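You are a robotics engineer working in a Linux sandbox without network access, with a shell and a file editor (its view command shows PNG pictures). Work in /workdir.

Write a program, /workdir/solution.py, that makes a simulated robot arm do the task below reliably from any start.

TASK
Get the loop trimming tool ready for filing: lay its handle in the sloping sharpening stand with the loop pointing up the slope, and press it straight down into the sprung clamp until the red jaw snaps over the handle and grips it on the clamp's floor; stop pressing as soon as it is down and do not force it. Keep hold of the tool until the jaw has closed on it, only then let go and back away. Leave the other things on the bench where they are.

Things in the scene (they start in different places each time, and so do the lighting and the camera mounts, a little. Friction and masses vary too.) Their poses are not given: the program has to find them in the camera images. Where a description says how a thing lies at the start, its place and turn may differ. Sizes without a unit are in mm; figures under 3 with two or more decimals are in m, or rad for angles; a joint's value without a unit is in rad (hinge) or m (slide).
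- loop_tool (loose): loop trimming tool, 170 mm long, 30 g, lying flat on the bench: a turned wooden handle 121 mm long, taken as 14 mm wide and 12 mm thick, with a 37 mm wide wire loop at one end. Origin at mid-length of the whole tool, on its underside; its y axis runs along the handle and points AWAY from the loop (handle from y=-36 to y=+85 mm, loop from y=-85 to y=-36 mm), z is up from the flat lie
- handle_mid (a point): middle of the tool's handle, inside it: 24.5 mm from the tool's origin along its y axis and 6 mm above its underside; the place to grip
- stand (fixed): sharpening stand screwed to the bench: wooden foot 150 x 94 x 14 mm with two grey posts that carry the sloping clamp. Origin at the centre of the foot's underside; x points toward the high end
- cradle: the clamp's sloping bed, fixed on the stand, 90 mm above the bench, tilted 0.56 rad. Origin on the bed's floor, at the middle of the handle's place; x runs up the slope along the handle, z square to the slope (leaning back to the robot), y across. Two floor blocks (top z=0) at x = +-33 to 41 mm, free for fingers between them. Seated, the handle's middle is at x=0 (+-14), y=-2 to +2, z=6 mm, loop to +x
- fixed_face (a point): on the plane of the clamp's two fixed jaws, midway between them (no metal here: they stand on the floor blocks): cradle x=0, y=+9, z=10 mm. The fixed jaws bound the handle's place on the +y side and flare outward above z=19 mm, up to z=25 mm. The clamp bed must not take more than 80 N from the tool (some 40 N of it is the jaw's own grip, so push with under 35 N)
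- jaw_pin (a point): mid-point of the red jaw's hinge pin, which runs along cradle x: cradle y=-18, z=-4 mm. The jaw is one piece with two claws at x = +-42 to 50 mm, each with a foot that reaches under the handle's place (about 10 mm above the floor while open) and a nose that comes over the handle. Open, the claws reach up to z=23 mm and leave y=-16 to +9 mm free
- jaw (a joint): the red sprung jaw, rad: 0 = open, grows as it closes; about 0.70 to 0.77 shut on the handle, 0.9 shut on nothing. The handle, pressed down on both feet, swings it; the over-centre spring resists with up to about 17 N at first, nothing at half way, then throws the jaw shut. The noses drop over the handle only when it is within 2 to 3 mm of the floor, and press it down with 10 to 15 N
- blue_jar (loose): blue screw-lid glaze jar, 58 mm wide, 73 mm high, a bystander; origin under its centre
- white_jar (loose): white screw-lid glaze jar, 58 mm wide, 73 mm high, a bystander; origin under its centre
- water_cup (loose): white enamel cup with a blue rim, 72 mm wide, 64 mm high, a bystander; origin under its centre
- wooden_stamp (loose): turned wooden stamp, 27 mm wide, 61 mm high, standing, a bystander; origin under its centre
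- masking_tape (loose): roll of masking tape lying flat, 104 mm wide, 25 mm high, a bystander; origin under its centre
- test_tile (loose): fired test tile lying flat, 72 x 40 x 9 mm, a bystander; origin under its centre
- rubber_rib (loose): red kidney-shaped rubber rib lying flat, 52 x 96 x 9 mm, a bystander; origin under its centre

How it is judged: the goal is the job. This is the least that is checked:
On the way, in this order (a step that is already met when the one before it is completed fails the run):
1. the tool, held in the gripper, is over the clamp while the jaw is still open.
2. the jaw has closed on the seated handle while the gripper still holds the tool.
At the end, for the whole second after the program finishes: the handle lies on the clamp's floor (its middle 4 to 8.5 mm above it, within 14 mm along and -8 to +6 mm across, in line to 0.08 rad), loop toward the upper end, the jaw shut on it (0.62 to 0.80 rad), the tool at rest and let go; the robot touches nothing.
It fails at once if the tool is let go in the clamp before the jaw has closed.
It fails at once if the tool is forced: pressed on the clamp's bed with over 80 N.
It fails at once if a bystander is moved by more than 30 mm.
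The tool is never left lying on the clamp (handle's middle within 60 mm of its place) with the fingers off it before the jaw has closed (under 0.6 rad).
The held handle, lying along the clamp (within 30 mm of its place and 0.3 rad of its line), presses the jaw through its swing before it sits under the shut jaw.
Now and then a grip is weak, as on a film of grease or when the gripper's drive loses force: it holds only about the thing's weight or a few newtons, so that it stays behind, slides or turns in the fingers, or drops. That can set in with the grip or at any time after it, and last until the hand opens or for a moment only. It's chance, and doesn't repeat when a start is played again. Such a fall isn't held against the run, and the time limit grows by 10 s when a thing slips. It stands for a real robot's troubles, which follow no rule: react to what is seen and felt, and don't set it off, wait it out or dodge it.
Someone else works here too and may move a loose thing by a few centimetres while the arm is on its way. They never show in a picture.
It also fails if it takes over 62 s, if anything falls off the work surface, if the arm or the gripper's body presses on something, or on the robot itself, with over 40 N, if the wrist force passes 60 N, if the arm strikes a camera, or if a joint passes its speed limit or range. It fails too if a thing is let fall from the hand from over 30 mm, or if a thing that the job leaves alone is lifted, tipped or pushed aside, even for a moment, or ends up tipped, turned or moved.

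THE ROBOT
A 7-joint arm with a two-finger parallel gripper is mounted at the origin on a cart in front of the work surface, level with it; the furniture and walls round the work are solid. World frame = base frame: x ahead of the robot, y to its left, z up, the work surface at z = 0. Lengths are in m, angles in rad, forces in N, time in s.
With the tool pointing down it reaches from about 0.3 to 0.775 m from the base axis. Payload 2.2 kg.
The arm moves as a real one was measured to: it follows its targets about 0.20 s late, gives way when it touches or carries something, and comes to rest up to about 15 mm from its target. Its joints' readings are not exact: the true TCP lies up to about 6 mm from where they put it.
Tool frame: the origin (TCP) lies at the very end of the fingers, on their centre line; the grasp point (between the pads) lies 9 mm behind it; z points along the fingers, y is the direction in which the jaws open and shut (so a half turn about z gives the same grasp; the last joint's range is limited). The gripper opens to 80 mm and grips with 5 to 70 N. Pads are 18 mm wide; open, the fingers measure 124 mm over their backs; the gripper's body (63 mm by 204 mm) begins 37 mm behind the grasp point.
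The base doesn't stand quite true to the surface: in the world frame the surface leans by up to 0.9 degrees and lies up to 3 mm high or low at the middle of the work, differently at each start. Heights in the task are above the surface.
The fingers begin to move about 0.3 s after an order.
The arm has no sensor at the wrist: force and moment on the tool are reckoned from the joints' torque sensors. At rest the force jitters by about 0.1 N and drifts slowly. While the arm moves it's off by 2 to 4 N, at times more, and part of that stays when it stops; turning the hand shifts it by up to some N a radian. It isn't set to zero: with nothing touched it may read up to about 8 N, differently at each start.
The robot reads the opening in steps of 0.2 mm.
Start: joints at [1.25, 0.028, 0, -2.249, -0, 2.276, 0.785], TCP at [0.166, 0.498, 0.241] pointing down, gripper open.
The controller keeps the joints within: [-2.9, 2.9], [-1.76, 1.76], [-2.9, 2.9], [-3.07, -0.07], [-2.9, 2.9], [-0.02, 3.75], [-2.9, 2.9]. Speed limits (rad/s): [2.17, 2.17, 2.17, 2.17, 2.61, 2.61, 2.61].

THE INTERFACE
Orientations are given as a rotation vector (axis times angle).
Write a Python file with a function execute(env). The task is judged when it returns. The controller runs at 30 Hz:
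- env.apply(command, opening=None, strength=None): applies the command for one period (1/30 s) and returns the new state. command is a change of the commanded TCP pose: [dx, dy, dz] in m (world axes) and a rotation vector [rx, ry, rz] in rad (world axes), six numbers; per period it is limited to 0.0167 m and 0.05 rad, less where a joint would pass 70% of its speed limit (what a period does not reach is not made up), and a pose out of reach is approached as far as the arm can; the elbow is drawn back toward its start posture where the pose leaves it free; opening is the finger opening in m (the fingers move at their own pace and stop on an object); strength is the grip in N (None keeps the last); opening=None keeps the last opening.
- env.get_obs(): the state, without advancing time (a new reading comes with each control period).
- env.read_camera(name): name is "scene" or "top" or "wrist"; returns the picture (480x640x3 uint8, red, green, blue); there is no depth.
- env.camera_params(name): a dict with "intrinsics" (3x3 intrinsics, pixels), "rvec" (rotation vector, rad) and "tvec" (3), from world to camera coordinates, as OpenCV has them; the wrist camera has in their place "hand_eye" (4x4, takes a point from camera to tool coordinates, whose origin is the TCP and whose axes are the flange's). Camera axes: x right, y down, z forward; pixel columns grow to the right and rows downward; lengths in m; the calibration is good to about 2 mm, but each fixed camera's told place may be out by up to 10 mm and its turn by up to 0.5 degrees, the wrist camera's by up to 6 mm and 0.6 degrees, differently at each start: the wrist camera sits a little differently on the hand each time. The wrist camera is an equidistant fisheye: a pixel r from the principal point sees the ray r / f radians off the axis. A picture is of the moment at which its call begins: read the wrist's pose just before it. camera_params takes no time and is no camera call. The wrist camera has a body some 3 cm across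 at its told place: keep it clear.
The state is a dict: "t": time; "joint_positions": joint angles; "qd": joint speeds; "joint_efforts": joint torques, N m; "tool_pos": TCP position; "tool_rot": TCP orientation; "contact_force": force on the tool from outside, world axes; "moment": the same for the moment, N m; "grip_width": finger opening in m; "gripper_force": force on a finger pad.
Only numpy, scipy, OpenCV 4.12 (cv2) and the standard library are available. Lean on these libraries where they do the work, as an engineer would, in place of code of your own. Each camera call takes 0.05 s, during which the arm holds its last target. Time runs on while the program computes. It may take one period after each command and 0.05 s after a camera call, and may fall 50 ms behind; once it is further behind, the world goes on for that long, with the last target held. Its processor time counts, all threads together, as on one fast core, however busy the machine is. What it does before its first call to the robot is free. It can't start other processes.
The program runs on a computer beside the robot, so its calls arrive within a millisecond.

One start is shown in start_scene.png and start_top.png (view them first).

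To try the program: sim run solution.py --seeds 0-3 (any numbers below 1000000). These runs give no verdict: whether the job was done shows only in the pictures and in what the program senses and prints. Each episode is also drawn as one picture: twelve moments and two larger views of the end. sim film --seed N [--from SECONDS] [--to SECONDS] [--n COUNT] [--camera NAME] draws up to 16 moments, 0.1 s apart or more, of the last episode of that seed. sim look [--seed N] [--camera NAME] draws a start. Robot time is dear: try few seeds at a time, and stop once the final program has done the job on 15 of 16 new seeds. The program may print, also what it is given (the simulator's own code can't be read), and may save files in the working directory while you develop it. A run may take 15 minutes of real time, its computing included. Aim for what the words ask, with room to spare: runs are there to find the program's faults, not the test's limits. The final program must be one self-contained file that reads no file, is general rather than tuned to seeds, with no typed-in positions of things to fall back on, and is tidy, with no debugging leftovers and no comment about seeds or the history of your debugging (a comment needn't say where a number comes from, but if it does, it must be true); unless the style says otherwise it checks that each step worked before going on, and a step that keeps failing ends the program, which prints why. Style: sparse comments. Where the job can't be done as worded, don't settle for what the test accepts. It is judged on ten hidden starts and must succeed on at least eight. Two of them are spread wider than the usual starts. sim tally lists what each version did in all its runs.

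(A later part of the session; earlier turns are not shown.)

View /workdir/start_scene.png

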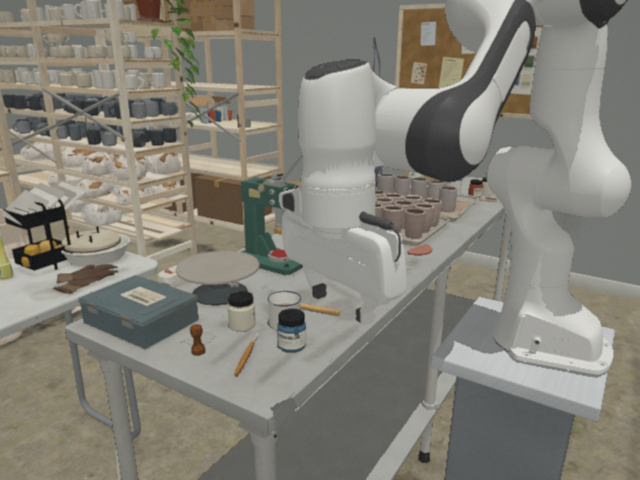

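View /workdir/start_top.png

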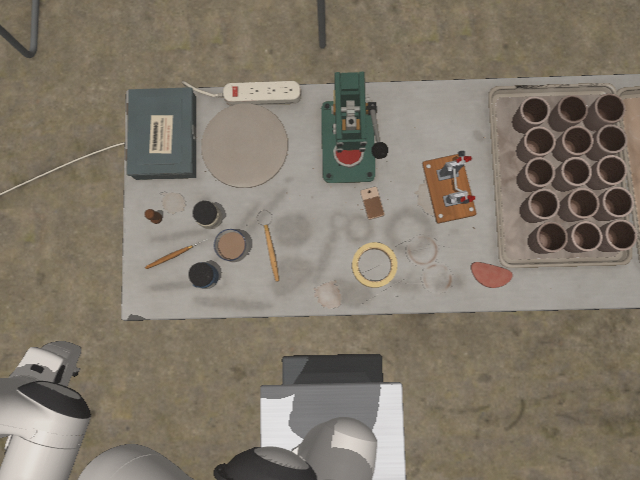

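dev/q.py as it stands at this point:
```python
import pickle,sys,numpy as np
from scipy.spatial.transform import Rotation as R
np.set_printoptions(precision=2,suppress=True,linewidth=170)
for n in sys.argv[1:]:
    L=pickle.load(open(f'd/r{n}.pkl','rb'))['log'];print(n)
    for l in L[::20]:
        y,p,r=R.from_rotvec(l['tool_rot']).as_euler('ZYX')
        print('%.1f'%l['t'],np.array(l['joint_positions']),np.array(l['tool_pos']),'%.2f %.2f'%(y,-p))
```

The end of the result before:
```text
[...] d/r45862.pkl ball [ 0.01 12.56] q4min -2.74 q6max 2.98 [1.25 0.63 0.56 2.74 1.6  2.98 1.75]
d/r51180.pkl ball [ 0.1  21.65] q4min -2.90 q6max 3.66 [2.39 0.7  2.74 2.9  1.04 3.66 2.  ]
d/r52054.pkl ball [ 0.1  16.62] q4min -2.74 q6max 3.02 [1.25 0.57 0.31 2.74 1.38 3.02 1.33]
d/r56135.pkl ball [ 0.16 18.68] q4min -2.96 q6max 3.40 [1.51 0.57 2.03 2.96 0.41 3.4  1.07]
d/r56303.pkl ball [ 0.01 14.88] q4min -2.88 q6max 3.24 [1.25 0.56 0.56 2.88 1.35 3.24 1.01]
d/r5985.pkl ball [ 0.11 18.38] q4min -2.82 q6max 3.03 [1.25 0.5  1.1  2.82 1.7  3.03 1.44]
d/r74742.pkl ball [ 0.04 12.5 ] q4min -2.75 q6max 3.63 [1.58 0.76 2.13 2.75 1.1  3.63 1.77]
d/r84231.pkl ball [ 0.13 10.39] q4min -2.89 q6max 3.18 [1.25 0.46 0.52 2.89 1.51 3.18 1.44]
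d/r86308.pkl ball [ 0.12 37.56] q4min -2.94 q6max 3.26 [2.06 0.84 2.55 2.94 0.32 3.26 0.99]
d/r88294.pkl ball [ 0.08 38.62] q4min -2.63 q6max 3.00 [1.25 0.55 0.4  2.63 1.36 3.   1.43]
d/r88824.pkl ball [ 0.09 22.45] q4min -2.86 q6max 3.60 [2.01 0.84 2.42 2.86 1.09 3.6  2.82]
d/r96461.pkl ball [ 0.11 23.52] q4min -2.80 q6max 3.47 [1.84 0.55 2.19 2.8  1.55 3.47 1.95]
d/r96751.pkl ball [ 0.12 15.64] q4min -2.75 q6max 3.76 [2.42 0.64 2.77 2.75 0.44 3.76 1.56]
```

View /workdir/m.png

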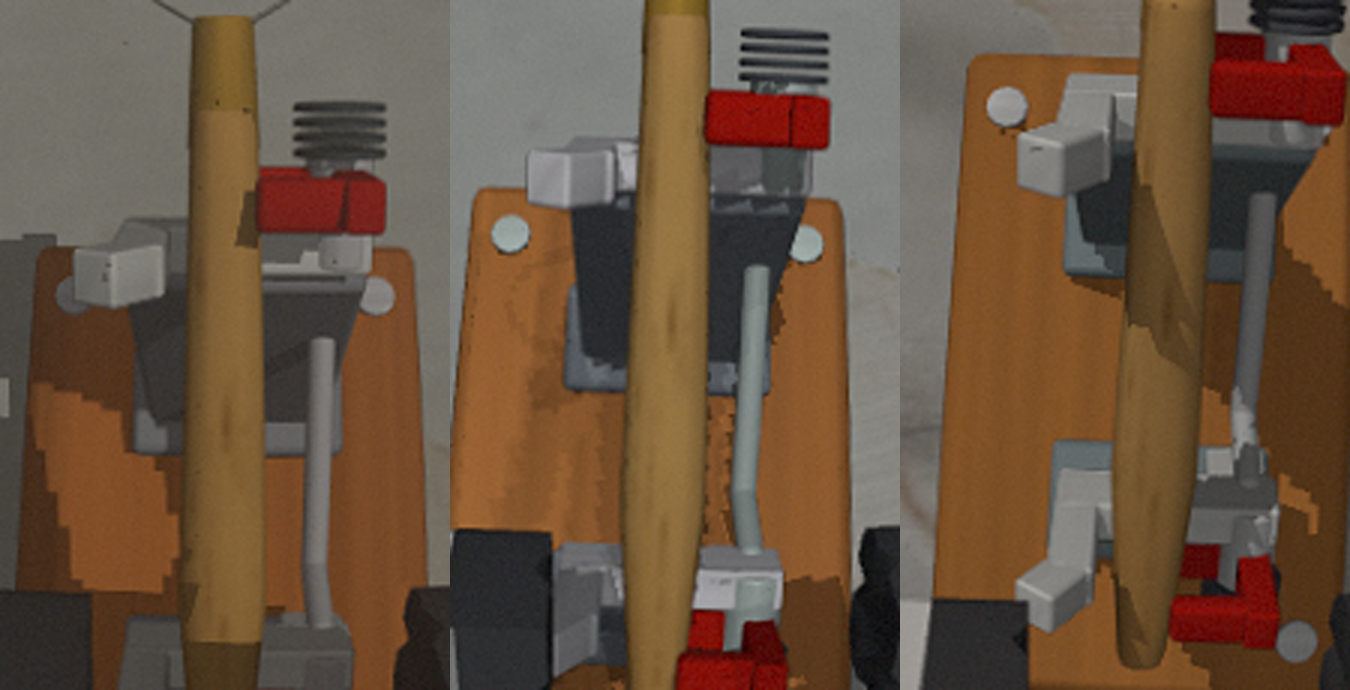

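```bash
cd /workdir && cat dev/t3.py; cat > dev/kin.py <<'E'
import numpy as np,pickle,glob
from scipy.spatial.transform import Rotation as R
DH=[(0,.333,0),(0,0,-1),(0,.316,1),(.0825,0,1),(-.0825,.384,-1),(0,0,1),(.088,0,1)]
Q0=np.array([1.25,0.028,0,-2.249,0,2.276,.785])
LO=np.array([-2.9,-1.76,-2.9,-3.07,-2.9,-.02,-2.9]);HI=np.array([2.9,1.76,2.9,-.07,2.9,3.75,2.9]);V=np.array([2.17]*4+[2.61]*3)
def fk(q):
    T=np.eye(4);o=[]
    for (a,d,al),t in zip(DH,q):
        al*=np.pi/2;c,s,C,S=np.cos(t),np.sin(t),np.cos(al),np.sin(al)
        T=T@np.array([[c,-s,0,a],[s*C,c*C,-S,-S*d],[s*S,c*S,C,C*d],[0,0,0,1]]);o.append(T)
    return o
_l=pickle.load(open('d/r96751.pkl','rb'))['log'][0];_T=np.eye(4);_T[:3,:3]=R.from_rotvec(_l['tool_rot']).as_matrix();_T[:3,3]=_l['tool_pos']
EE=np.linalg.inv(fk(_l['joint_positions'])[-1])@_T
def ik(q,p,Rm,k):
    for it in range(2):
        F=fk(q);T=F[-1]@EE
        J=np.array([np.r_[np.cross(f[:3,2],T[:3,3]-f[:3,3]),f[:3,2]] for f in F]).T
        e=np.r_[p-T[:3,3],R.from_matrix(Rm@T[:3,:3].T).as_rotvec()]
        P=J.T@np.linalg.inv(J@J.T+1e-5*np.eye(6))
        q=np.clip(q+P@e+(k*(np.eye(7)-P@J)@(Q0-q) if it==0 else 0),LO,HI)
    return q
if __name__=='__main__':
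    np.set_printoptions(precision=2,suppress=True,linewidth=170);print(EE)
    for f in sorted(glob.glob('d/r*.pkl')):
        L=pickle.load(open(f,'rb'))['log'];r=[]
        for k in(.005,.01,.015,.02,.03,.05):
            q=np.array(L[0]['joint_positions']);E=[]
            for l in L:
                q=ik(q,l['tool_pos'],R.from_rotvec(l['tool_rot']).as_matrix(),k);E.append(abs(q-l['joint_positions']).max())
            r.append(np.mean(E))
        print(f,np.array(r),np.array(L[-60]['joint_positions']),np.array(L[-60]['tool_pos']))
E
python3 dev/kin.py
```

```text
import sys;sys.path.insert(0,'/workdir')
from solution import *
import pickle,time,glob
np.set_printoptions(precision=3,suppress=True,linewidth=190,legacy='1.25')
d=pickle.load(open('d/p1.pkl','rb'));p=d['p']['top'];out=[];CP=d["p"]["wrist"]["hand_eye"][:3,3];n=0;T=[];S=[]
for i in range(120):
    v=View(cv2.imread(f'd/top/{i}.png')[...,::-1].copy(),p['intrinsics'],np.linalg.inv(frame(p['tvec'],p['rvec'])),False)
    st=find_stand(v);H=find_handles(v,Sheet(frame((0,0,.006)),*WORKSPACE,.002));R=find_rounds(v,*WORKSPACE,True);tool=H[0][1]
    if st is None: print(i,'NO STAND');continue
    kinds=[sum(r[2]==k and r[1]>-.1 and r[0]>.3 and (r[0]<.62 or k==.095) for r in R) for k in (.029,.036,.095)]
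    pts=find_coloured(v,tool);ob=Obstacles(pts,R);g=plan_grasp(tool,ob,CP,grasp_options(st));t0=time.time();sw=plan_sweep(tool,ob,CP,grasp_options(st)) if g[0]<CLEARANCE else None
    n+=sw is not None;T.append(tool);S.append(st)
    hard=g[0]<CLEARANCE and (sw is None or sw[0]<.008)
    if hard or H[0][0]<.1 or 0:
        print(i,'HARD' if hard else '',tool,np.array([h[0] for h in H]),kinds,round(g[0],4),g[1],sw,round(time.time()-t0,2))
        J=v.rectify(Sheet(frame((0,0,.006)),(.3,.72),(-.12,.42),.0013))[...,::-1].copy();sh=Sheet(frame(),(.3,.72),(-.12,.42),.0013)
        for r in R: cv2.circle(J,tuple(int(a) for a in sh.to_cells(np.array(r[:2]))[::-1]),int(r[2]/.0013),(0,255,0),1)
        J=J[::-1,::-1].copy();cv2.putText(J,str(i)+('H' if hard else ''),(5,25),0,.8,(0,255,255),2);out.append(J)
print('sweeps',n,np.min(T,0),np.max(T,0),np.min(S,0),np.max(S,0))
while len(out)%4:out.append(out[0]*0)
cv2.imwrite('m.png',np.vstack([np.hstack(out[k:k+4]) for k in range(0,len(out),4)]))
S=np.array(S);k=np.argsort(-(S[:,0]+.7*S[:,1]-.1*S[:,2]))[:6];print(k,S[k]);k=np.argsort(np.hypot(S[:,0],S[:,1]))[:4];print(k,S[k])
[[ 0.71  0.71 -0.   -0.  ]
 [-0.71  0.71 -0.   -0.  ]
 [ 0.    0.    1.    0.22]
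 [ 0.    0.    0.    1.  ]]
d/r10056.pkl [0.63 0.59 0.57 0.57 0.56 0.56] [-0.56  0.44  0.16 -2.19  1.47  3.01 -1.05] [ 0.52 -0.28  0.09]
d/r2341.pkl [0.35 0.36 0.35 0.35 0.35 0.35] [ 1.74 -0.55 -2.16 -2.56  0.46  3.39 -0.35] [ 0.48 -0.21  0.1 ]
d/r23872.pkl [0.48 0.46 0.45 0.44 0.43 0.43] [-0.64  0.49  0.23 -2.12  1.44  3.04 -1.02] [ 0.54 -0.29  0.09]
d/r31394.pkl [0.36 0.37 0.37 0.37 0.37 0.38] [ 0.43 -0.07  0.09 -2.65 -0.45  2.81  1.71] [0.4  0.24 0.18]
d/r32670.pkl [1.25 1.25 1.25 1.25 1.25 1.25] [-0.68  0.47  0.32 -2.15  1.1   2.91 -0.95] [ 0.57 -0.23  0.1 ]
d/r33121.pkl [0.31 0.33 0.34 0.35 0.36 0.36] [ 1.62 -0.56 -2.16 -2.54  0.39  3.33 -0.37] [ 0.47 -0.25  0.1 ]
d/r39004.pkl [0.5  0.51 0.5  0.5  0.49 0.49] [ 1.42 -0.79 -2.01 -2.52  0.29  3.24 -0.72] [ 0.48 -0.22  0.1 ]
d/r45862.pkl [0.5  0.42 0.4  0.39 0.37 0.36] [-0.63  0.38  0.13 -2.26  1.58  2.71 -1.49] [ 0.51 -0.26  0.1 ]
d/r51180.pkl [0.32 0.34 0.39 0.42 0.46 0.5 ] [ 2.39 -0.7  -2.72 -2.21  0.04  3.66  0.41] [ 0.63 -0.22  0.1 ]
d/r52054.pkl [0.43 0.41 0.41 0.4  0.4  0.4 ] [-0.8   0.51  0.3  -2.09  1.37  2.79 -1.32] [ 0.55 -0.29  0.09]
d/r56135.pkl [0.3  0.29 0.28 0.28 0.28 0.28] [ 1.5  -0.57 -2.02 -2.69  0.41  3.36 -0.47] [ 0.43 -0.2   0.09]
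d/r56303.pkl [0.57 0.54 0.52 0.51 0.51 0.5 ] [-0.86  0.41  0.53 -2.26  0.79  3.23 -0.29] [ 0.57 -0.26  0.15]
d/r5985.pkl [0.92 0.92 0.92 0.93 0.94 0.96] [-0.32  0.23 -0.05 -2.48  1.64  2.83 -1.41] [ 0.44 -0.19  0.09]
d/r74742.pkl [0.34 0.35 0.36 0.36 0.36 0.36] [ 1.57 -0.76 -2.12 -2.55  0.26  3.59 -0.28] [ 0.48 -0.26  0.1 ]
d/r84231.pkl [1.2  0.47 0.44 0.42 1.12 1.11] [-0.75  0.44  0.19 -2.17  1.48  2.72 -1.44] [ 0.52 -0.3   0.09]
d/r86308.pkl [0.31 0.33 0.36 0.38 0.4  0.42] [ 2.04 -0.75 -2.53 -2.   -0.32  3.08  0.33] [ 0.62 -0.3   0.1 ]
d/r88294.pkl [0.49 0.51 0.51 0.51 0.52 0.52] [-0.72  0.49  0.3  -2.14  1.31  2.99 -1.05] [ 0.54 -0.29  0.09]
d/r88824.pkl [0.34 0.42 0.43 0.45 0.47 0.49] [ 1.99 -0.83 -2.32 -2.23  0.19  3.58 -0.1 ] [ 0.61 -0.23  0.1 ]
d/r96461.pkl [0.32 0.38 0.41 0.42 0.43 0.43] [ 1.83 -0.55 -2.19 -2.52  0.57  3.45 -0.28] [ 0.5  -0.21  0.1 ]
d/r96751.pkl [0.24 0.3  0.33 0.34 0.36 1.14] [ 2.42 -0.64 -2.77 -2.34  0.01  3.76  0.49] [ 0.59 -0.21  0.1 ]
```

```bash
cd /workdir && cat > dev/kfit.py <<'E'
from kin import *
np.set_printoptions(precision=4,suppress=True,linewidth=170)
A=[];b=[];S=[]
for f in sorted(glob.glob('d/r*.pkl')):
    L=pickle.load(open(f,'rb'))['log'];Q=np.array([l['joint_positions'] for l in L])
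    for i in range(0,len(Q)-12,6):
        q=Q[i+6];F=fk(q);T=F[-1]@EE
        J=np.array([np.r_[np.cross(f[:3,2],T[:3,3]-f[:3,3]),f[:3,2]] for f in F]).T
        n=np.linalg.svd(J)[2][-1];dq=(Q[i+12]-Q[i])/12
        if q[5]>3.7:continue
        n*=np.sign(n@(Q0-q))
        A.append(np.r_[n*(Q0-q),(n*dq)[1:]]);b.append(n@dq);S.append((np.linalg.norm(J@dq),n@(Q0-q),n@dq))
A=np.array(A);b=np.array(b);S=np.array(S)
for m in(S[:,0]<.002,S[:,0]>.002):
  for c in (7,13):
    x=np.linalg.lstsq(A[m,:c],b[m],rcond=None)[0];print(m.sum(),x,np.std(A[m,:c]@x-b[m]),np.std(b[m]))
import cv2
I=np.full((600,900,3),255,np.uint8)
for s,x,y in S: cv2.circle(I,(int(20+x*200),int(400-y*15000)),1,(0,0,255) if s>.002 else (255,0,0),-1)
cv2.line(I,(0,400),(900,400),(0,0,0));cv2.imwrite('m.png',I)
E
PYTHONPATH=dev python3 dev/kfit.py; python3 dev/q.py 45862 5985
```

```text
1502 [-0.0003  0.0149  0.0055  0.0494  0.0086  0.0041  0.0012] 0.0020630369825355563 0.002738405720883886
1502 [ 0.0001  0.0014  0.0003  0.0052  0.0001 -0.0008  0.0001  0.1756  1.9076  1.7746  1.217   0.5307  0.7815] 0.0003410067009449601 0.002738405720883886
1165 [0.     0.0284 0.0129 0.1285 0.0156 0.0023 0.0017] 0.004136861982251059 0.005457133921448642
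1165 [-0.0012  0.0342  0.0124  0.0569  0.0091  0.0046  0.002   0.6613  0.5239  0.1811  0.2453  1.1307  0.1595] 0.003344502215790128 0.005457133921448642
45862
0.2 [ 1.25  0.03  0.   -2.25 -0.    2.28  0.79] [0.17 0.5  0.24] 1.25 -0.00
0.9 [ 1.23  0.02 -0.01 -2.28  0.    2.3   0.79] [0.18 0.49 0.23] 1.22 -0.00
1.6 [ 0.94 -0.16 -0.24 -2.65 -0.07  2.65  0.78] [0.34 0.29 0.2 ] 0.76 0.16
2.2 [ 0.7  -0.13 -0.39 -2.74 -0.05  2.9   0.69] [0.43 0.15 0.18] 0.45 0.29
3.2 [ 0.82 -0.12 -0.47 -2.73  0.36  2.93  0.1 ] [0.43 0.15 0.18] 0.69 0.34
3.8 [ 0.89 -0.07 -0.56 -2.62  0.81  2.75 -0.78] [0.44 0.16 0.18] 1.17 0.43
4.5 [ 0.7   0.11 -0.5  -2.41  0.85  2.3  -1.43] [0.45 0.17 0.17] 1.77 0.55
5.2 [ 0.51  0.28 -0.33 -2.27  0.83  2.17 -1.66] [0.46 0.17 0.13] 2.02 0.59
5.8 [ 0.38  0.38 -0.19 -2.24  0.84  2.21 -1.71] [0.46 0.17 0.09] 2.04 0.60
6.5 [ 0.28  0.39 -0.09 -2.22  0.81  2.23 -1.72] [0.47 0.17 0.09] 2.07 0.60
7.2 [ 0.2   0.46 -0.01 -2.21  0.8   2.29 -1.73] [0.47 0.17 0.05] 2.06 0.60
7.8 [ 0.13  0.52  0.07 -2.19  0.79  2.33 -1.75] [0.47 0.17 0.03] 2.07 0.60
8.6 [ 0.08  0.52  0.12 -2.19  0.77  2.35 -1.75] [0.47 0.17 0.03] 2.08 0.60
9.2 [ 0.05  0.57  0.16 -2.19  0.75  2.4  -1.74] [0.47 0.17 0.01] 2.06 0.60
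9.9 [ 0.    0.59  0.19 -2.18  0.72  2.41 -1.74] [0.47 0.17 0.01] 2.07 0.59
10.6 [-0.09  0.62  0.19 -2.12  0.64  2.37 -1.73] [0.49 0.12 0.01] 2.06 0.59
11.2 [-0.11  0.63  0.19 -2.09  0.61  2.35 -1.73] [0.5  0.11 0.01] 2.06 0.59
11.9 [-0.14  0.57  0.21 -2.1   0.58  2.28 -1.68] [0.5  0.12 0.04] 2.05 0.61
12.6 [-0.15  0.35  0.22 -2.16  0.59  2.19 -1.54] [0.51 0.12 0.13] 1.97 0.58
13.2 [-0.11  0.12  0.22 -2.4   0.74  2.54 -1.02] [0.51 0.1  0.17] 1.30 0.44
13.9 [-0.02  0.03  0.2  -2.55  0.51  2.81 -0.18] [0.49 0.08 0.17] 0.68 0.32
14.7 [ 0.02  0.01  0.15 -2.57  0.34  2.83  0.15] [0.49 0.08 0.17] 0.49 0.28
15.3 [ 0.06  0.25  0.13 -2.39  0.15  2.78  0.1 ] [0.52 0.1  0.11] 0.74 0.16
16.0 [ 0.06  0.43  0.12 -2.33  0.14  2.87  0.07] [0.53 0.1  0.05] 0.76 0.15
16.7 [ 0.06  0.47  0.12 -2.33  0.13  2.92  0.05] [0.53 0.1  0.04] 0.78 0.15
17.4 [ 0.07  0.5   0.12 -2.31  0.12  2.93  0.05] [0.53 0.11 0.03] 0.79 0.15
18.1 [ 0.07  0.54  0.12 -2.31  0.12  2.96  0.05] [0.53 0.11 0.01] 0.78 0.15
18.8 [ 0.07  0.57  0.12 -2.29  0.12  2.98  0.05] [0.53 0.11 0.  ] 0.78 0.15
19.5 [ 0.07  0.57  0.12 -2.29  0.11  2.98  0.05] [0.53 0.11 0.  ] 0.79 0.15
20.1 [ 0.07  0.52  0.12 -2.29  0.11  2.94  0.05] [0.54 0.11 0.02] 0.79 0.16
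20.9 [ 0.01  0.44  0.14 -2.38  0.12  2.92  0.04] [0.51 0.09 0.04] 0.78 0.14
21.5 [-0.03  0.03  0.15 -2.57  0.25  2.72 -0.04] [0.47 0.06 0.16] 0.73 0.18
22.2 [-0.14 -0.06 -0.18 -2.64  1.    2.83 -0.75] [ 0.44 -0.16  0.17] 0.30 0.46
22.9 [-0.36  0.17 -0.28 -2.36  1.1   2.65 -1.01] [ 0.45 -0.31  0.17] 0.20 0.54
23.5 [-0.48  0.28 -0.17 -2.25  1.11  2.63 -1.04] [ 0.47 -0.34  0.15] 0.21 0.54
24.2 [-0.58  0.29 -0.06 -2.25  1.22  2.63 -1.15] [ 0.48 -0.32  0.14] 0.23 0.61
24.9 [-0.59  0.25  0.04 -2.34  1.5   2.64 -1.4 ] [ 0.48 -0.26  0.13] 0.27 0.70
25.6 [-0.6   0.26  0.06 -2.34  1.52  2.67 -1.42] [ 0.48 -0.26  0.13] 0.27 0.70
26.3 [-0.61  0.27  0.08 -2.33  1.53  2.68 -1.42] [ 0.49 -0.26  0.13] 0.27 0.70
27.0 [-0.61  0.31  0.09 -2.31  1.56  2.69 -1.45] [ 0.49 -0.26  0.12] 0.27 0.69
27.6 [-0.61  0.35  0.1  -2.28  1.59  2.7  -1.48] [ 0.5  -0.26  0.1 ] 0.27 0.69
28.3 [-0.61  0.35  0.11 -2.27  1.6   2.71 -1.49] [ 0.5  -0.26  0.1 ] 0.27 0.70
29.0 [-0.62  0.35  0.11 -2.27  1.6   2.71 -1.49] [ 0.5  -0.26  0.1 ] 0.26 0.70
29.6 [-0.62  0.37  0.12 -2.27  1.6   2.71 -1.49] [ 0.5  -0.26  0.1 ] 0.26 0.70
30.3 [-0.63  0.38  0.13 -2.26  1.59  2.71 -1.49] [ 0.51 -0.26  0.1 ] 0.28 0.69
31.0 [-0.63  0.38  0.13 -2.26  1.58  2.71 -1.49] [ 0.51 -0.26  0.1 ] 0.28 0.69
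31.7 [-0.64  0.38  0.14 -2.26  1.56  2.71 -1.48] [ 0.51 -0.26  0.1 ] 0.28 0.69
32.3 [-0.68  0.2   0.13 -2.36  1.42  2.68 -1.34] [ 0.48 -0.27  0.15] 0.29 0.68
5985
0.2 [ 1.25  0.03  0.   -2.25 -0.    2.28  0.79] [0.17 0.5  0.24] 1.25 -0.00
0.9 [ 1.24  0.03 -0.01 -2.27 -0.    2.29  0.79] [0.18 0.49 0.23] 1.23 -0.01
1.6 [ 0.97 -0.21 -0.2  -2.66 -0.08  2.57  0.82] [0.31 0.31 0.21] 0.81 0.12
2.2 [ 0.59 -0.22 -0.43 -2.82 -0.18  2.9   0.78] [0.42 0.09 0.18] 0.32 0.29
3.0 [ 0.61 -0.13 -0.43 -2.71 -0.    2.78  0.52] [0.43 0.09 0.17] 0.45 0.19
3.7 [ 0.53  0.32 -0.28 -2.46  0.21  2.75  0.21] [0.47 0.11 0.06] 0.65 -0.01
4.4 [ 0.44  0.36 -0.2  -2.42  0.21  2.77  0.2 ] [0.48 0.11 0.05] 0.65 0.01
5.1 [ 0.39  0.42 -0.15 -2.41  0.19  2.82  0.2 ] [0.48 0.1  0.03] 0.67 -0.00
5.8 [ 0.36  0.43 -0.12 -2.4   0.17  2.83  0.2 ] [0.48 0.1  0.03] 0.67 -0.00
6.5 [ 0.33  0.45 -0.09 -2.4   0.15  2.85  0.23] [0.48 0.1  0.02] 0.66 0.00
7.2 [ 0.3   0.5  -0.07 -2.39  0.13  2.89  0.25] [ 0.48  0.1  -0.  ] 0.66 0.00
7.8 [ 0.29  0.5  -0.06 -2.39  0.11  2.89  0.26] [0.48 0.1  0.  ] 0.66 0.00
8.5 [ 0.28  0.49 -0.05 -2.39  0.09  2.89  0.28] [0.48 0.1  0.  ] 0.66 0.01
9.2 [ 0.27  0.4  -0.05 -2.43  0.07  2.82  0.29] [0.47 0.1  0.03] 0.66 -0.01
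9.9 [ 0.22  0.04 -0.06 -2.53  0.03  2.6   0.28] [0.46 0.07 0.15] 0.63 0.02
10.6 [ 0.34 -0.2  -0.61 -2.81  0.75  3.01 -0.46] [ 0.41 -0.13  0.18] 0.23 0.45
11.2 [ 0.54 -0.1  -1.1  -2.65  1.17  2.83 -1.04] [ 0.39 -0.24  0.16] 0.15 0.56
11.9 [ 0.3   0.09 -0.89 -2.55  1.31  2.71 -1.16] [ 0.4  -0.27  0.15] 0.18 0.53
12.6 [ 0.09  0.12 -0.67 -2.53  1.38  2.69 -1.22] [ 0.41 -0.26  0.14] 0.19 0.55
13.3 [ 0.04  0.09 -0.45 -2.59  1.55  2.77 -1.31] [ 0.42 -0.19  0.12] 0.23 0.55
14.0 [-0.06  0.11 -0.34 -2.57  1.57  2.78 -1.32] [ 0.42 -0.19  0.12] 0.23 0.56
14.7 [-0.13  0.11 -0.26 -2.57  1.58  2.81 -1.33] [ 0.42 -0.19  0.12] 0.23 0.55
15.3 [-0.18  0.15 -0.2  -2.54  1.63  2.81 -1.37] [ 0.43 -0.19  0.11] 0.23 0.55
16.0 [-0.22  0.2  -0.16 -2.51  1.67  2.81 -1.41] [ 0.44 -0.19  0.1 ] 0.23 0.55
16.7 [-0.25  0.2  -0.13 -2.51  1.7   2.82 -1.44] [ 0.44 -0.19  0.1 ] 0.23 0.55
17.4 [-0.27  0.2  -0.1  -2.5   1.7   2.82 -1.44] [ 0.44 -0.19  0.1 ] 0.23 0.55
18.0 [-0.29  0.23 -0.08 -2.48  1.7   2.83 -1.44] [ 0.44 -0.19  0.09] 0.23 0.54
18.7 [-0.31  0.23 -0.06 -2.48  1.65  2.83 -1.41] [ 0.44 -0.19  0.09] 0.26 0.53
19.4 [-0.33  0.23 -0.04 -2.48  1.64  2.83 -1.41] [ 0.44 -0.19  0.09] 0.26 0.53
20.1 [-0.35  0.23 -0.03 -2.49  1.59  2.83 -1.37] [ 0.44 -0.2   0.09] 0.26 0.53
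20.7 [-0.39  0.01 -0.04 -2.63  1.32  2.82 -1.14] [ 0.41 -0.2   0.15] 0.26 0.52
Traceback (most recent call last):
  File "/workdir/dev/kfit.py", line 17, in <module>
    import cv2
ModuleNotFoundError: No module named 'cv2'
```

```bash
cd /workdir && cat > dev/kfit.py <<'E'
import sys;sys.path.insert(0,'dev')
from kin import *
from scipy.optimize import least_squares
np.set_printoptions(precision=4,suppress=True,linewidth=170)
D=[]
for f in sorted(glob.glob('d/r*.pkl')):
    L=pickle.load(open(f,'rb'))['log'];Q=np.array([l['joint_positions'] for l in L])
    for i in range(0,len(Q)-12,6):
        q=Q[i+4];F=fk(q);T=F[-1]@EE
        J=np.array([np.r_[np.cross(f[:3,2],T[:3,3]-f[:3,3]),f[:3,2]] for f in F]).T
        n=np.linalg.svd(J)[2][-1];dq=(Q[i+8]-Q[i])/8
        if q[5]<3.7:D.append((n,q,dq))
n,q,dq=map(np.array,zip(*D));b=(n*dq).sum(1)
def run(name,f,x0):
    r=least_squares(lambda x:f(x)-b,x0,loss='soft_l1',f_scale=5e-4);print(name,r.x,np.median(abs(r.fun)),np.std(r.fun),np.median(abs(b)))
run('gains',lambda x:(n*x*(Q0-q)).sum(1),np.zeros(7))
run('gains+w',lambda x:(n*x[:7]*(Q0-q)).sum(1)+(n*dq)[:,1:]@x[7:],np.zeros(13)) 
run('clip',lambda x:(n*np.clip(x[:7]*(Q0-q),-x[7],x[7])).sum(1),np.r_[np.ones(7)*.02,.02])
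run('clipn',lambda x:np.clip((n*x[:7]*(Q0-q)).sum(1),-x[7],x[7]),np.r_[np.ones(7)*.02,.01])
def elb(q):return fk(q)[3][:3,3]
E0=elb(Q0);g=np.array([(elb(a+1e-4*m)-elb(a))@(E0-elb(a))/1e-4 for a,m in zip(q,n)])
run('elbow',lambda x:x[0]*g,[.1])
E
python3 dev/kfit.py
```

```text
gains [-0.0004  0.038   0.0158  0.0687  0.0148  0.0138  0.002 ] 0.0005705827914081001 0.003619029013521659 0.0015889616472973243
gains+w [-0.0004  0.0301  0.0127  0.0465  0.0109  0.0107  0.0017 -0.1096  0.458   0.0536  0.2739  0.3465  0.2178] 0.000484308108413053 0.0029646949318768104 0.0015889616472973243
clip [-0.0003  0.0264  0.019   0.0628  0.0145  0.0104  0.0015  0.0274] 0.0005642499570463127 0.003320532149426208 0.0015889616472973243
clipn [0.0162 0.02   0.021  0.02   0.0205 0.0199 0.0197 0.    ] 0.001588961797842503 0.004230649087645761 0.0015889616472973243
elbow [-0.0856] 0.0014153269846367542 0.004228967200966469 0.0015889616472973243
```

```bash
cd /workdir && sed -i 's/(k\*(np.eye(7)-P@J)@(Q0-q) if/((np.eye(7)-P@J)@(k*(Q0-q)) if/' dev/kin.py && cat > dev/kfit2.py <<'E'
import sys;sys.path.insert(0,'dev')
from kin import *
from scipy.optimize import least_squares
np.set_printoptions(precision=3,suppress=True,linewidth=170)
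def bfk(q):
    N=len(q);T=np.tile(np.eye(4),(N,1,1));o=[]
    for j,(a,d,al) in enumerate(DH):
        al*=np.pi/2;c,s,C,S=np.cos(q[:,j]),np.sin(q[:,j]),np.cos(al),np.sin(al);z=0*c
        T=T@np.array([[c,-s,z,z+a],[s*C,c*C,z-S,z-S*d],[s*S,c*S,z+C,z+C*d],[z,z,z,z+1]]).transpose(2,0,1);o.append(T)
    return np.array(o)
def bik(q,p,Rm,x):
    F=bfk(q);T=F[-1]@EE
    J=np.concatenate([np.cross(F[:,:,:3,2],T[:,:3,3]-F[:,:,:3,3]),F[:,:,:3,2]],2).transpose(1,2,0)
    e=np.c_[p-T[:,:3,3],R.from_matrix(Rm@T[:,:3,:3].transpose(0,2,1)).as_rotvec()]
    W=np.exp(np.r_[0,x[7:13]]);Jt=W[:,None]*J.transpose(0,2,1);P=Jt@np.linalg.inv(J@Jt+1e-5*np.eye(6))
    v=x[:7]*(Q0-q);d=((np.eye(7)-P@J)@v[...,None])[...,0];m=abs(d).max(1,keepdims=True)
    return np.clip(q+(P@e[...,None])[...,0]+d*np.minimum(1,x[13]/(m+1e-9)),LO,HI)
if __name__=='__main__':
    Ls=[pickle.load(open(f,'rb'))['log'] for f in sorted(glob.glob('d/r*.pkl'))];n=45
    G=lambda k:np.array([[l[k] for l in L[i:i+n]] for L in Ls for i in range(0,len(L)-n,30)]).transpose(1,0,2)
    Q,P,RV=G('joint_positions'),G('tool_pos'),G('tool_rot');RM=[R.from_rotvec(r).as_matrix() for r in RV]
    def res(x):
        q=Q[0]
        for i in range(1,n):q=bik(q,P[i],RM[i],x)
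        return (q-Q[-1])[:,[0,2,4]].ravel()
    r=least_squares(res,np.r_[0,.038,.016,.069,.015,.014,.002,np.zeros(6),.03],x_scale=np.r_[np.ones(7)*.01,np.ones(6)*.3,.01],loss='cauchy',f_scale=.02,max_nfev=25,diff_step=None)
    print(r.x,np.percentile(abs(r.fun),[50,90,99]));np.save('d/k.npy',r.x)
    for L in Ls:
        q=np.array([L[0]['joint_positions']])
        for l in L[:-60]:q=bik(q,np.array([l['tool_pos']]),R.from_rotvec([l['tool_rot']]).as_matrix(),r.x)
        print(q[0],np.array(l['joint_positions']))
E
python3 dev/kfit2.py
```

```text
[-0.     0.035  0.019  1.426  0.015  0.009  0.001 -0.065 -0.036  3.22  -0.291 -0.796 -0.163  0.03 ] [0.006 0.048 0.34 ]
[-0.565  0.437  0.162 -2.19   1.469  3.006 -1.054] [-0.564  0.437  0.161 -2.19   1.47   3.005 -1.054]
[ 1.744 -0.551 -2.163 -2.558  0.461  3.39  -0.346] [ 1.744 -0.551 -2.162 -2.558  0.463  3.39  -0.348]
[-0.663  0.496  0.255 -2.122  1.423  3.055 -1.013] [-0.639  0.494  0.229 -2.121  1.436  3.045 -1.018]
[ 0.524 -0.055  0.024 -2.636 -0.469  2.792  1.752] [ 0.437 -0.055  0.113 -2.636 -0.458  2.794  1.744]
[-0.67   0.468  0.313 -2.153  1.105  2.911 -0.95 ] [-0.679  0.469  0.323 -2.154  1.098  2.914 -0.946]
[ 1.62  -0.565 -2.157 -2.54   0.407  3.325 -0.392] [ 1.62  -0.564 -2.161 -2.542  0.386  3.326 -0.374]
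[ 1.423 -0.789 -2.01  -2.524  0.292  3.238 -0.719] [ 1.423 -0.789 -2.009 -2.523  0.294  3.238 -0.72 ]
[-0.635  0.38   0.137 -2.257  1.583  2.716 -1.487] [-0.629  0.38   0.131 -2.257  1.584  2.714 -1.487]
[ 2.096 -0.873 -2.281 -2.16   0.503  3.722 -0.243] [ 2.394 -0.7   -2.716 -2.208  0.041  3.663  0.405]
[-0.813  0.514  0.315 -2.09   1.37   2.795 -1.316] [-0.802  0.512  0.303 -2.09   1.375  2.79  -1.317]
[ 1.501 -0.574 -2.018 -2.685  0.411  3.364 -0.471] [ 1.502 -0.573 -2.019 -2.685  0.407  3.364 -0.468]
[-0.846  0.412  0.518 -2.251  0.833  3.227 -0.329] [-0.859  0.413  0.527 -2.257  0.796  3.231 -0.297]
[-0.313  0.234 -0.056 -2.484  1.645  2.829 -1.413] [-0.317  0.234 -0.052 -2.484  1.644  2.829 -1.413]
[-0.215  0.344 -0.255 -2.316  2.146  2.75  -1.615] [ 1.571 -0.76  -2.119 -2.547  0.258  3.593 -0.282]
[-0.741  0.445  0.188 -2.172  1.486  2.715 -1.436] [-0.746  0.445  0.193 -2.172  1.485  2.717 -1.436]
[ 2.056 -0.737 -2.546 -2.001 -0.247  3.081  0.271] [ 2.037 -0.747 -2.535 -1.997 -0.318  3.076  0.327]
[-0.747  0.494  0.32  -2.138  1.297  2.996 -1.04 ] [-0.723  0.491  0.294 -2.136  1.312  2.986 -1.047]
[ 1.932 -0.881 -2.219 -2.214  0.367  3.592 -0.314] [ 1.986 -0.828 -2.318 -2.229  0.19   3.579 -0.102]
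[ 1.833 -0.547 -2.191 -2.524  0.556  3.445 -0.274] [ 1.832 -0.549 -2.187 -2.522  0.567  3.446 -0.285]
[ 0.384  0.609 -0.678 -2.09   2.499  2.761 -1.45 ] [ 2.418 -0.642 -2.768 -2.337  0.012  3.76   0.487]
```

```bash
cd /workdir && nproc && cat > dev/rep.py <<'E'
import sys,os,importlib;sys.path[:0]=['dev','/workdir']
os.environ['OMP_NUM_THREADS']=os.environ['OPENBLAS_NUM_THREADS']='1'
from kfit2 import *
import cv2,io,contextlib
from multiprocessing import Pool
S=importlib.import_module(sys.argv[1] if len(sys.argv)>1 else 'solution')
K=np.load('d/k.npy');d=pickle.load(open('d/p1.pkl','rb'));CP=d["p"]["wrist"]["hand_eye"][:3,3]
B=np.array([.59,-.10,.37])
P_=lambda n:d['p'][n]['intrinsics']@np.c_[cv2.Rodrigues(d['p'][n]['rvec'])[0],d['p'][n]['tvec']]
X=cv2.triangulatePoints(P_('scene'),P_('top'),np.array([294.,120]),np.array([388.5,160]));B=(X[:3]/X[3]).ravel()
class Env:
    def __init__(s):s.q=Q0.copy();s.H=[s.q]*7;s.Q=[];s.t=0;s.upd()
    def upd(s):
        q=s.H[-6];T=fk(q)[-1]@EE;s.Q.append(q)
        s.o=dict(t=s.t,joint_positions=q,qd=(q-s.H[-7])*30,tool_pos=T[:3,3],tool_rot=R.from_matrix(T[:3,:3]).as_rotvec(),grip_width=.0139,gripper_force=60,contact_force=np.zeros(3))
    def get_obs(s):return s.o
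    def camera_params(s,n):return d['p'][n]
    def apply(s,c,**k):
        T=fk(s.q)[-1]@EE;p=(T[:3,3]+c[:3])[None];Rm=(R.from_rotvec(c[3:]).as_matrix()@T[:3,:3])[None]
        q=bik(s.q[None],p,Rm,K);K2=K.copy();K2[:7]=0;q=bik(q,p,Rm,K2)[0]
        dq=q-s.q;s.q=s.q+dq/max(1,(abs(dq)*30/V/.7).max());s.H.append(s.q);s.t+=1/30;s.upd();return s.o
def scene(i):
    p=d['p']['top'];v=S.View(cv2.imread(f'd/top/{i}.png')[...,::-1].copy(),p['intrinsics'],np.linalg.inv(S.frame(p['tvec'],p['rvec'])),False)
    st=S.find_stand(v);tool=S.find_handles(v,S.Sheet(S.frame((0,0,.006)),*S.WORKSPACE,.002))[0][1]
    return st,tool,S.Obstacles(S.find_coloured(v,tool),S.find_rounds(v,*S.WORKSPACE,True))
def one(i):
    st,tool,ob=scene(i);e=Env();j=S.Job(e);a=j.arm;j.stand,j.tool,j.obstacles=st,tool,ob;j.calibrated=True;j.held=None;j.trail=[]
    j.look=j.look_at_bench=lambda:None;j.spot_tool=lambda *a:(None,None)
    j.look_for_tool(tool)
    c,g=S.plan_grasp(tool,ob,CP,S.grasp_options(st))
    if c<S.CLEARANCE:
        sw=S.plan_sweep(tool,ob,CP,S.grasp_options(st))
        if sw and sw[0]>c:
            tool=tool+np.r_[sw[2],0];j.look_for_tool(tool);c,g=S.plan_grasp(tool,ob,CP,S.grasp_options(st))
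    try:
        a.move(g.pose(tool,.11),g.pose(tool,.05));a.hold(.8);a.move(g.pose(tool,0),speed=.025);a.hold(1);j.pick_pose=a.pose.copy()
        first,*route=*j.lift_poses(),*j.carry_poses();a.move(first,speed=.05)
        cr=j.cradle=S.flat_frame(st)@S.CRADLE
        cp=(lambda c,x,y,z:j.cradle_pose(c,x,y,z))
        a.move(*route,cp(cr,-.02,-.076,.08)-(0,0,0,0,j.pick_pose[4]));a.settle(.006,.4);a.hold(.2)
        a.move(cp(cr,0,0,.06),cp(cr,0,0,.044),speed=.2);a.hold(1.5);a.move(cp(cr,0,0,-.015),speed=.02);a.hold(2)
        err=np.linalg.norm(a.error(a.pose))
        a.move(cp(cr,0,0,.085),speed=.12);a.hold(.3)
    except S.Failure: err=9
    Q=np.array(e.Q);F=bfk(Q)
    pts=[(F[6]@[0,0,z,1],.05) for z in(-.07,0,.05,.1)]+[(F[4]@[0,y,z,1],.06) for y,z in((0,0),(.07,0),(.07,-.1),(0,-.2))]
    ball=min(np.linalg.norm(p[:,:3]-B,axis=1).min()-r-.018 for p,r in pts)
    m=np.minimum(Q-LO,HI-Q).min(0)
    return np.r_[i,st,g.lean,ball,m,err,e.t,Q[-50][[1,4,5]]]
if __name__=='__main__':
    with contextlib.redirect_stdout(io.StringIO()),Pool() as p:A=np.array(p.map(one,range(120)))
    np.set_printoptions(precision=2,linewidth=200)
    print('i stand lean ball margins err t q2 q5 q6')
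    print(A[(A[:,5]<.035)|(A[:,6:13].min(1)<.08)|(A[:,13]>.02)])
    print('flip',(A[:,-3]<0).mean(),'ball',np.percentile(A[:,5],[0,5,25]),'margins',A[:,6:13].min(0),'t',A[:,14].mean(),'leans',np.unique(A[:,4],return_counts=True));np.save('d/A.npy',A)
E
time python3 dev/rep.py
```

```text
4
i stand lean ball margins err t q2 q5 q6
[[  4.     0.62  -0.19  -0.22   0.25   0.11   1.48   1.08   1.54   0.17   1.09   0.09   0.49   0.07  23.     0.68  -0.17   3.62]
 [  7.     0.58  -0.19  -0.15   0.25   0.04   1.65   1.15   2.28   0.33   0.51   0.51   1.25   0.05  22.37   0.61   2.38   2.78]
 [  8.     0.56  -0.22   0.21   0.     0.03   1.65   1.25   2.25   0.12   1.52   0.75   1.44   0.01  22.07   0.51   1.35   2.98]
 [ 10.     0.54  -0.23  -0.07   0.     0.03   1.65   1.26   2.56   0.19   1.14   0.72   1.74   0.    21.77   0.49   1.76   2.99]
 [ 12.     0.53  -0.17  -0.22   0.     0.02   1.65   1.22   2.35   0.34   0.85   0.57   1.23   0.    22.57   0.53   2.05   2.95]
 [ 14.     0.59  -0.25  -0.17   0.25   0.06   1.65   1.13   2.37   0.19   0.61   0.43   1.36   0.04  22.     0.63   2.29   2.79]
 [ 15.     0.55  -0.17  -0.27   0.     0.     1.65   1.18   2.39   0.11   0.92   0.54   1.65   0.01  21.9    0.58   1.97   2.99]
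 [ 18.     0.57  -0.27  -0.17   0.25   0.09   1.65   1.16   1.99   0.19   0.67   0.35   0.89   0.04  23.77   0.6    2.23   2.78]
 [ 24.     0.57  -0.23   0.07   0.25   0.11   1.11   0.81   0.59   0.23   2.1    0.22   0.82   0.03  22.4   -0.95   0.25   3.53]
 [ 27.     0.58  -0.2   -0.12   0.25   0.1    0.86   0.84   0.46   0.3    2.24   0.     1.21   0.02  22.6   -0.91   0.4    3.75]
 [ 32.     0.57  -0.2    0.23   0.     0.02   1.65   1.22   2.21   0.3    1.53   0.69   1.54   0.    22.13   0.52   1.33   2.99]
 [ 33.     0.54  -0.23  -0.12   0.     0.03   1.65   1.24   2.57   0.26   1.08   0.67   1.76   0.    21.77   0.5    1.82   2.99]
 [ 36.     0.53  -0.22  -0.08   0.     0.04   1.65   1.28   2.5    0.08   1.07   0.72   1.71   0.01  21.77   0.48   1.83   2.97]
 [ 39.     0.52  -0.2   -0.1    0.     0.03   1.65   1.23   2.59   0.33   0.95   0.58   0.99   0.01  23.37   0.46   1.95   2.95]
 [ 46.     0.52  -0.22  -0.23   0.     0.03   1.65   1.25   2.5    0.15   0.93   0.6    1.3    0.01  22.     0.51   1.97   2.97]
 [ 47.     0.61  -0.21  -0.26   0.25   0.01   1.65   1.06   2.21   0.32   0.5    0.49   1.34   0.07  22.23   0.7    2.33   2.83]
 [ 48.     0.53  -0.22  -0.21   0.3    0.16   0.9    1.08   1.19   0.17   2.1    0.     1.02   0.18  23.7    0.67  -0.3    3.75]
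 [ 50.     0.57  -0.23   0.     0.25   0.08   1.65   1.2    2.56   0.26   0.73   0.52   1.3    0.03  22.03   0.55   2.17   2.74]
 [ 56.     0.57  -0.26  -0.16   0.25   0.09   1.65   1.17   2.49   0.26   0.68   0.53   1.31   0.04  21.93   0.59   2.22   2.78]
 [ 64.     0.54  -0.29  -0.11   0.     0.07   1.65   1.15   2.42   0.     1.43   0.65   1.87   0.01  22.     0.55   1.46   3.1 ]
 [ 68.     0.48  -0.25  -0.04   0.     0.09   1.65   1.23   2.14   0.03   1.09   0.69   1.58   0.01  22.     0.41   1.81   2.91]
 [ 70.     0.56  -0.18   0.28   0.     0.01   1.65   1.21   2.59   0.37   1.53   0.75   1.09   0.01  22.3    0.51   1.35   2.99]
 [ 72.     0.56  -0.23   0.     0.     0.02   1.65   1.2    2.42   0.34   1.37   0.67   1.5    0.01  22.6    0.53   1.53   3.07]
 [ 73.     0.6   -0.19  -0.21   0.25   0.01   1.65   1.08   2.19   0.21   0.48   0.51   1.28   0.06  21.83   0.68   2.36   2.81]
 [ 74.     0.53  -0.2    0.11   0.     0.03   1.65   1.23   2.7    0.29   1.2    0.73   1.35   0.01  21.93   0.44   1.7    2.95]
 [ 75.     0.57  -0.23  -0.07   0.25   0.08   1.65   1.17   2.56   0.36   0.65   0.56   1.11   0.03  22.73   0.56   2.25   2.76]
 [ 77.     0.63  -0.2   -0.1    0.25   0.07   0.79   0.82   0.38   0.26   1.71   0.12   0.24   0.05  23.03  -0.94   0.41   3.63]
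 [ 79.     0.56  -0.19   0.28   0.     0.02   1.65   1.27   2.16   0.17   1.49   0.76   1.65   0.    21.83   0.49   1.39   2.95]
 [ 84.     0.54  -0.2    0.21   0.     0.03   1.65   1.23   2.29   0.31   1.38   0.66   1.1    0.01  22.63   0.46   1.52   2.94]
 [ 87.     0.59  -0.17   0.     0.25   0.03   1.65   1.21   2.28   0.16   0.63   0.45   1.23   0.05  21.93   0.55   2.27   2.77]
 [ 88.     0.57  -0.29  -0.13   0.     0.04   1.65   1.12   2.17   0.03   1.57   0.48   1.99   0.    21.93   0.64   0.57   3.26]
 [ 90.     0.53  -0.21  -0.07   0.     0.03   1.65   1.18   2.38   0.29   1.07   0.7    1.71   0.    21.67   0.48   1.83   2.97]
 [ 92.     0.56  -0.26  -0.2    0.     0.03   1.65   1.2    2.4    0.23   1.24   0.64   1.17   0.    22.33   0.56   1.66   3.08]
 [ 94.     0.57  -0.28  -0.29   0.25   0.08   1.65   1.11   2.03   0.1    0.59   0.69   1.37   0.04  22.43   0.65   2.31   2.79]
 [ 96.     0.58  -0.16  -0.14   0.25   0.03   1.65   1.15   2.19   0.23   0.43   0.47   1.21   0.06  21.73   0.61   2.42   2.77]
 [ 99.     0.57  -0.21   0.27   0.     0.02   1.65   1.18   2.51   0.41   1.63   0.75   1.45   0.    22.5    0.53   1.22   3.  ]
 [103.     0.6   -0.21  -0.18   0.25   0.08   0.76   0.84   0.35   0.19   2.36   0.     1.7    0.04  22.1   -0.92   0.48   3.75]
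 [104.     0.6   -0.25  -0.21   0.25   0.05   1.65   1.09   1.96   0.23   0.63   0.46   1.28   0.05  22.63   0.67   2.27   2.81]
 [109.     0.56  -0.25  -0.11   0.     0.02   1.65   1.2    2.62   0.16   1.34   0.61   1.59   0.01  21.8    0.56   1.56   3.12]
 [118.     0.54  -0.21   0.13   0.     0.03   1.65   1.29   1.88   0.16   1.3    0.69   1.7    0.    21.87   0.47   1.6    2.95]
 [119.     0.58  -0.25  -0.19   0.25   0.1    0.9    0.83   0.41   0.23   1.84   0.03   0.52   0.01  22.73  -0.93   0.4    3.72]]
flip 0.11666666666666667 ball [0.   0.02 0.05] margins [0.15 0.78 0.33 0.   0.43 0.   0.11] t 22.248888888889155 leans (array([0.  , 0.15, 0.25, 0.3 ]), array([81,  6, 32,  1]))

real	0m21.412s
user	1m16.113s
sys	0m2.595s
```

```bash
cd /workdir && cat > dev/rep2.py <<'E'
import sys;sys.argv=sys.argv[:1]
from rep import *
import rep,functools
rep.scene=functools.lru_cache(None)(rep.scene)
for i in range(120):rep.scene(i)
K1=rep.K.copy();K2=np.r_[0,.038,.016,.069,.015,.014,.002,np.zeros(6),.03]
S.FAR_STAND=9
def variant(dy,p,reach,z,mid):
    def carry_poses(self):
        pick,stand=self.pick_pose,self.stand
        def at(y,pitch):return np.r_[reach,y,z,np.arctan2(y,reach)-dy,pitch]
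        return [np.r_[min(pick[0]-.03,.47),pick[1]-.03,.14,pick[3:]],at(mid*stand[1]+(1-mid)*pick[1],.15),at(stand[1],p)]
    return carry_poses
base=S.Job.carry_poses
if __name__=='__main__':
  np.set_printoptions(precision=2,linewidth=200)
  for v in [None,(0,.7,.47,.17,.5),(.2,.7,.47,.17,.5),(.4,.7,.47,.17,.5),(.2,.56,.47,.17,.5),(.2,.7,.44,.17,.5),(.2,.7,.51,.17,.5),(.4,.6,.47,.17,.5)]:
    S.Job.carry_poses=base if v is None else variant(*v)
    for k in(K1,K2):
        rep.K=k
        with contextlib.redirect_stdout(io.StringIO()),Pool() as p:A=np.array(p.map(one,range(0,120,2)))
        Z=A[A[:,4]==0]
        print(v,'flip %.2f through %.2f'%((A[:,-3]<0).mean(),(A[:,-2]<.9).mean()),'ball',np.percentile(A[:,5],[0,5,25]),'marg',Z[:,6:13].min(0),'n<.05',(A[:,6:13]<.05).sum(0),'t %.1f'%A[:,14].mean(),'err',np.percentile(A[:,13],[50,100]),flush=True)
E
cd /workdir && time python3 dev/rep2.py
```

```text
None flip 0.10 through 0.30 ball [-0.01  0.01  0.03] marg [0.21 1.04 0.   0.   0.68 0.19 0.11] n<.05 [0 0 1 3 0 1 0] t 22.2 err [0.01 0.18]
None flip 0.05 through 0.23 ball [-0.01  0.01  0.03] marg [0.21 1.04 0.   0.   0.65 0.35 0.07] n<.05 [0 0 1 3 0 1 0] t 22.1 err [0.   0.19]
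(0, 0.7, 0.47, 0.17, 0.5) flip 0.00 through 0.93 ball [0.01 0.03 0.08] marg [0.77 0.96 1.52 0.   0.43 0.   0.  ] n<.05 [0 0 0 3 0 8 4] t 22.7 err [0.01 9.  ]
(0, 0.7, 0.47, 0.17, 0.5) flip 0.00 through 0.90 ball [0.01 0.02 0.08] marg [0.77 0.97 1.54 0.   0.39 0.   0.  ] n<.05 [ 0  0  0  3  0 13  5] t 22.4 err [0.01 9.  ]
(0.2, 0.7, 0.47, 0.17, 0.5) flip 0.02 through 1.00 ball [0.07 0.08 0.08] marg [0.76 0.91 1.53 0.   0.17 0.   0.  ] n<.05 [ 1  0  0  3  0 31 47] t 21.7 err [0.01 9.  ]
(0.2, 0.7, 0.47, 0.17, 0.5) flip 0.02 through 1.00 ball [0.07 0.08 0.08] marg [0.76 0.86 1.54 0.   0.08 0.   0.  ] n<.05 [ 1  0  0  3  0 32 52] t 21.7 err [0.01 9.  ]
(0.4, 0.7, 0.47, 0.17, 0.5) flip 0.02 through 1.00 ball [0.07 0.07 0.08] marg [0.77 0.96 1.53 0.   0.26 0.   0.  ] n<.05 [ 1  0  0  3  0 31 22] t 21.6 err [0.01 9.  ]
(0.4, 0.7, 0.47, 0.17, 0.5) flip 0.02 through 1.00 ball [0.07 0.07 0.08] marg [0.77 0.95 1.55 0.   0.2  0.   0.  ] n<.05 [ 1  0  0  3  0 32 27] t 21.6 err [0.01 9.  ]
(0.2, 0.56, 0.47, 0.17, 0.5) flip 0.02 through 1.00 ball [0.07 0.08 0.08] marg [0.76 1.02 1.46 0.   1.74 0.23 0.83] n<.05 [1 0 0 3 0 1 0] t 23.1 err [0.01 9.  ]
(0.2, 0.56, 0.47, 0.17, 0.5) flip 0.02 through 1.00 ball [0.07 0.08 0.08] marg [0.76 1.02 1.49 0.   1.73 0.22 0.83] n<.05 [1 0 0 3 0 1 0] t 23.1 err [0.01 9.  ]
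(0.2, 0.7, 0.44, 0.17, 0.5) flip 0.02 through 1.00 ball [0.07 0.08 0.11] marg [0.79 0.91 1.52 0.   0.   0.   0.  ] n<.05 [ 1  0  1  3  4 29 57] t 21.7 err [0.01 9.  ]
(0.2, 0.7, 0.44, 0.17, 0.5) flip 0.02 through 1.00 ball [0.07 0.08 0.11] marg [0.81 0.9  1.53 0.   0.   0.   0.  ] n<.05 [ 1  0  1  3  4 27 59] t 21.8 err [0.02 9.  ]
(0.2, 0.7, 0.51, 0.17, 0.5) flip 0.00 through 1.00 ball [0.04 0.04 0.04] marg [0.83 1.   1.55 0.   0.29 0.   0.  ] n<.05 [ 0  0  0  3  0 14  6] t 22.6 err [0.01 9.  ]
(0.2, 0.7, 0.51, 0.17, 0.5) flip 0.00 through 1.00 ball [0.04 0.04 0.04] marg [0.77 0.99 1.54 0.   0.24 0.   0.  ] n<.05 [ 0  0  0  3  0 20  8] t 22.2 err [0.01 9.  ]
(0.4, 0.6, 0.47, 0.17, 0.5) flip 0.02 through 1.00 ball [0.06 0.07 0.08] marg [0.76 1.02 1.47 0.   1.5  0.22 0.58] n<.05 [1 0 0 3 0 1 0] t 23.5 err [0.01 9.  ]
(0.4, 0.6, 0.47, 0.17, 0.5) flip 0.02 through 1.00 ball [0.07 0.07 0.08] marg [0.76 1.02 1.5  0.   1.51 0.22 0.57] n<.05 [1 0 0 3 0 1 0] t 23.5 err [0.01 9.  ]

real	2m11.522s
user	7m13.240s
sys	0m5.194s
```

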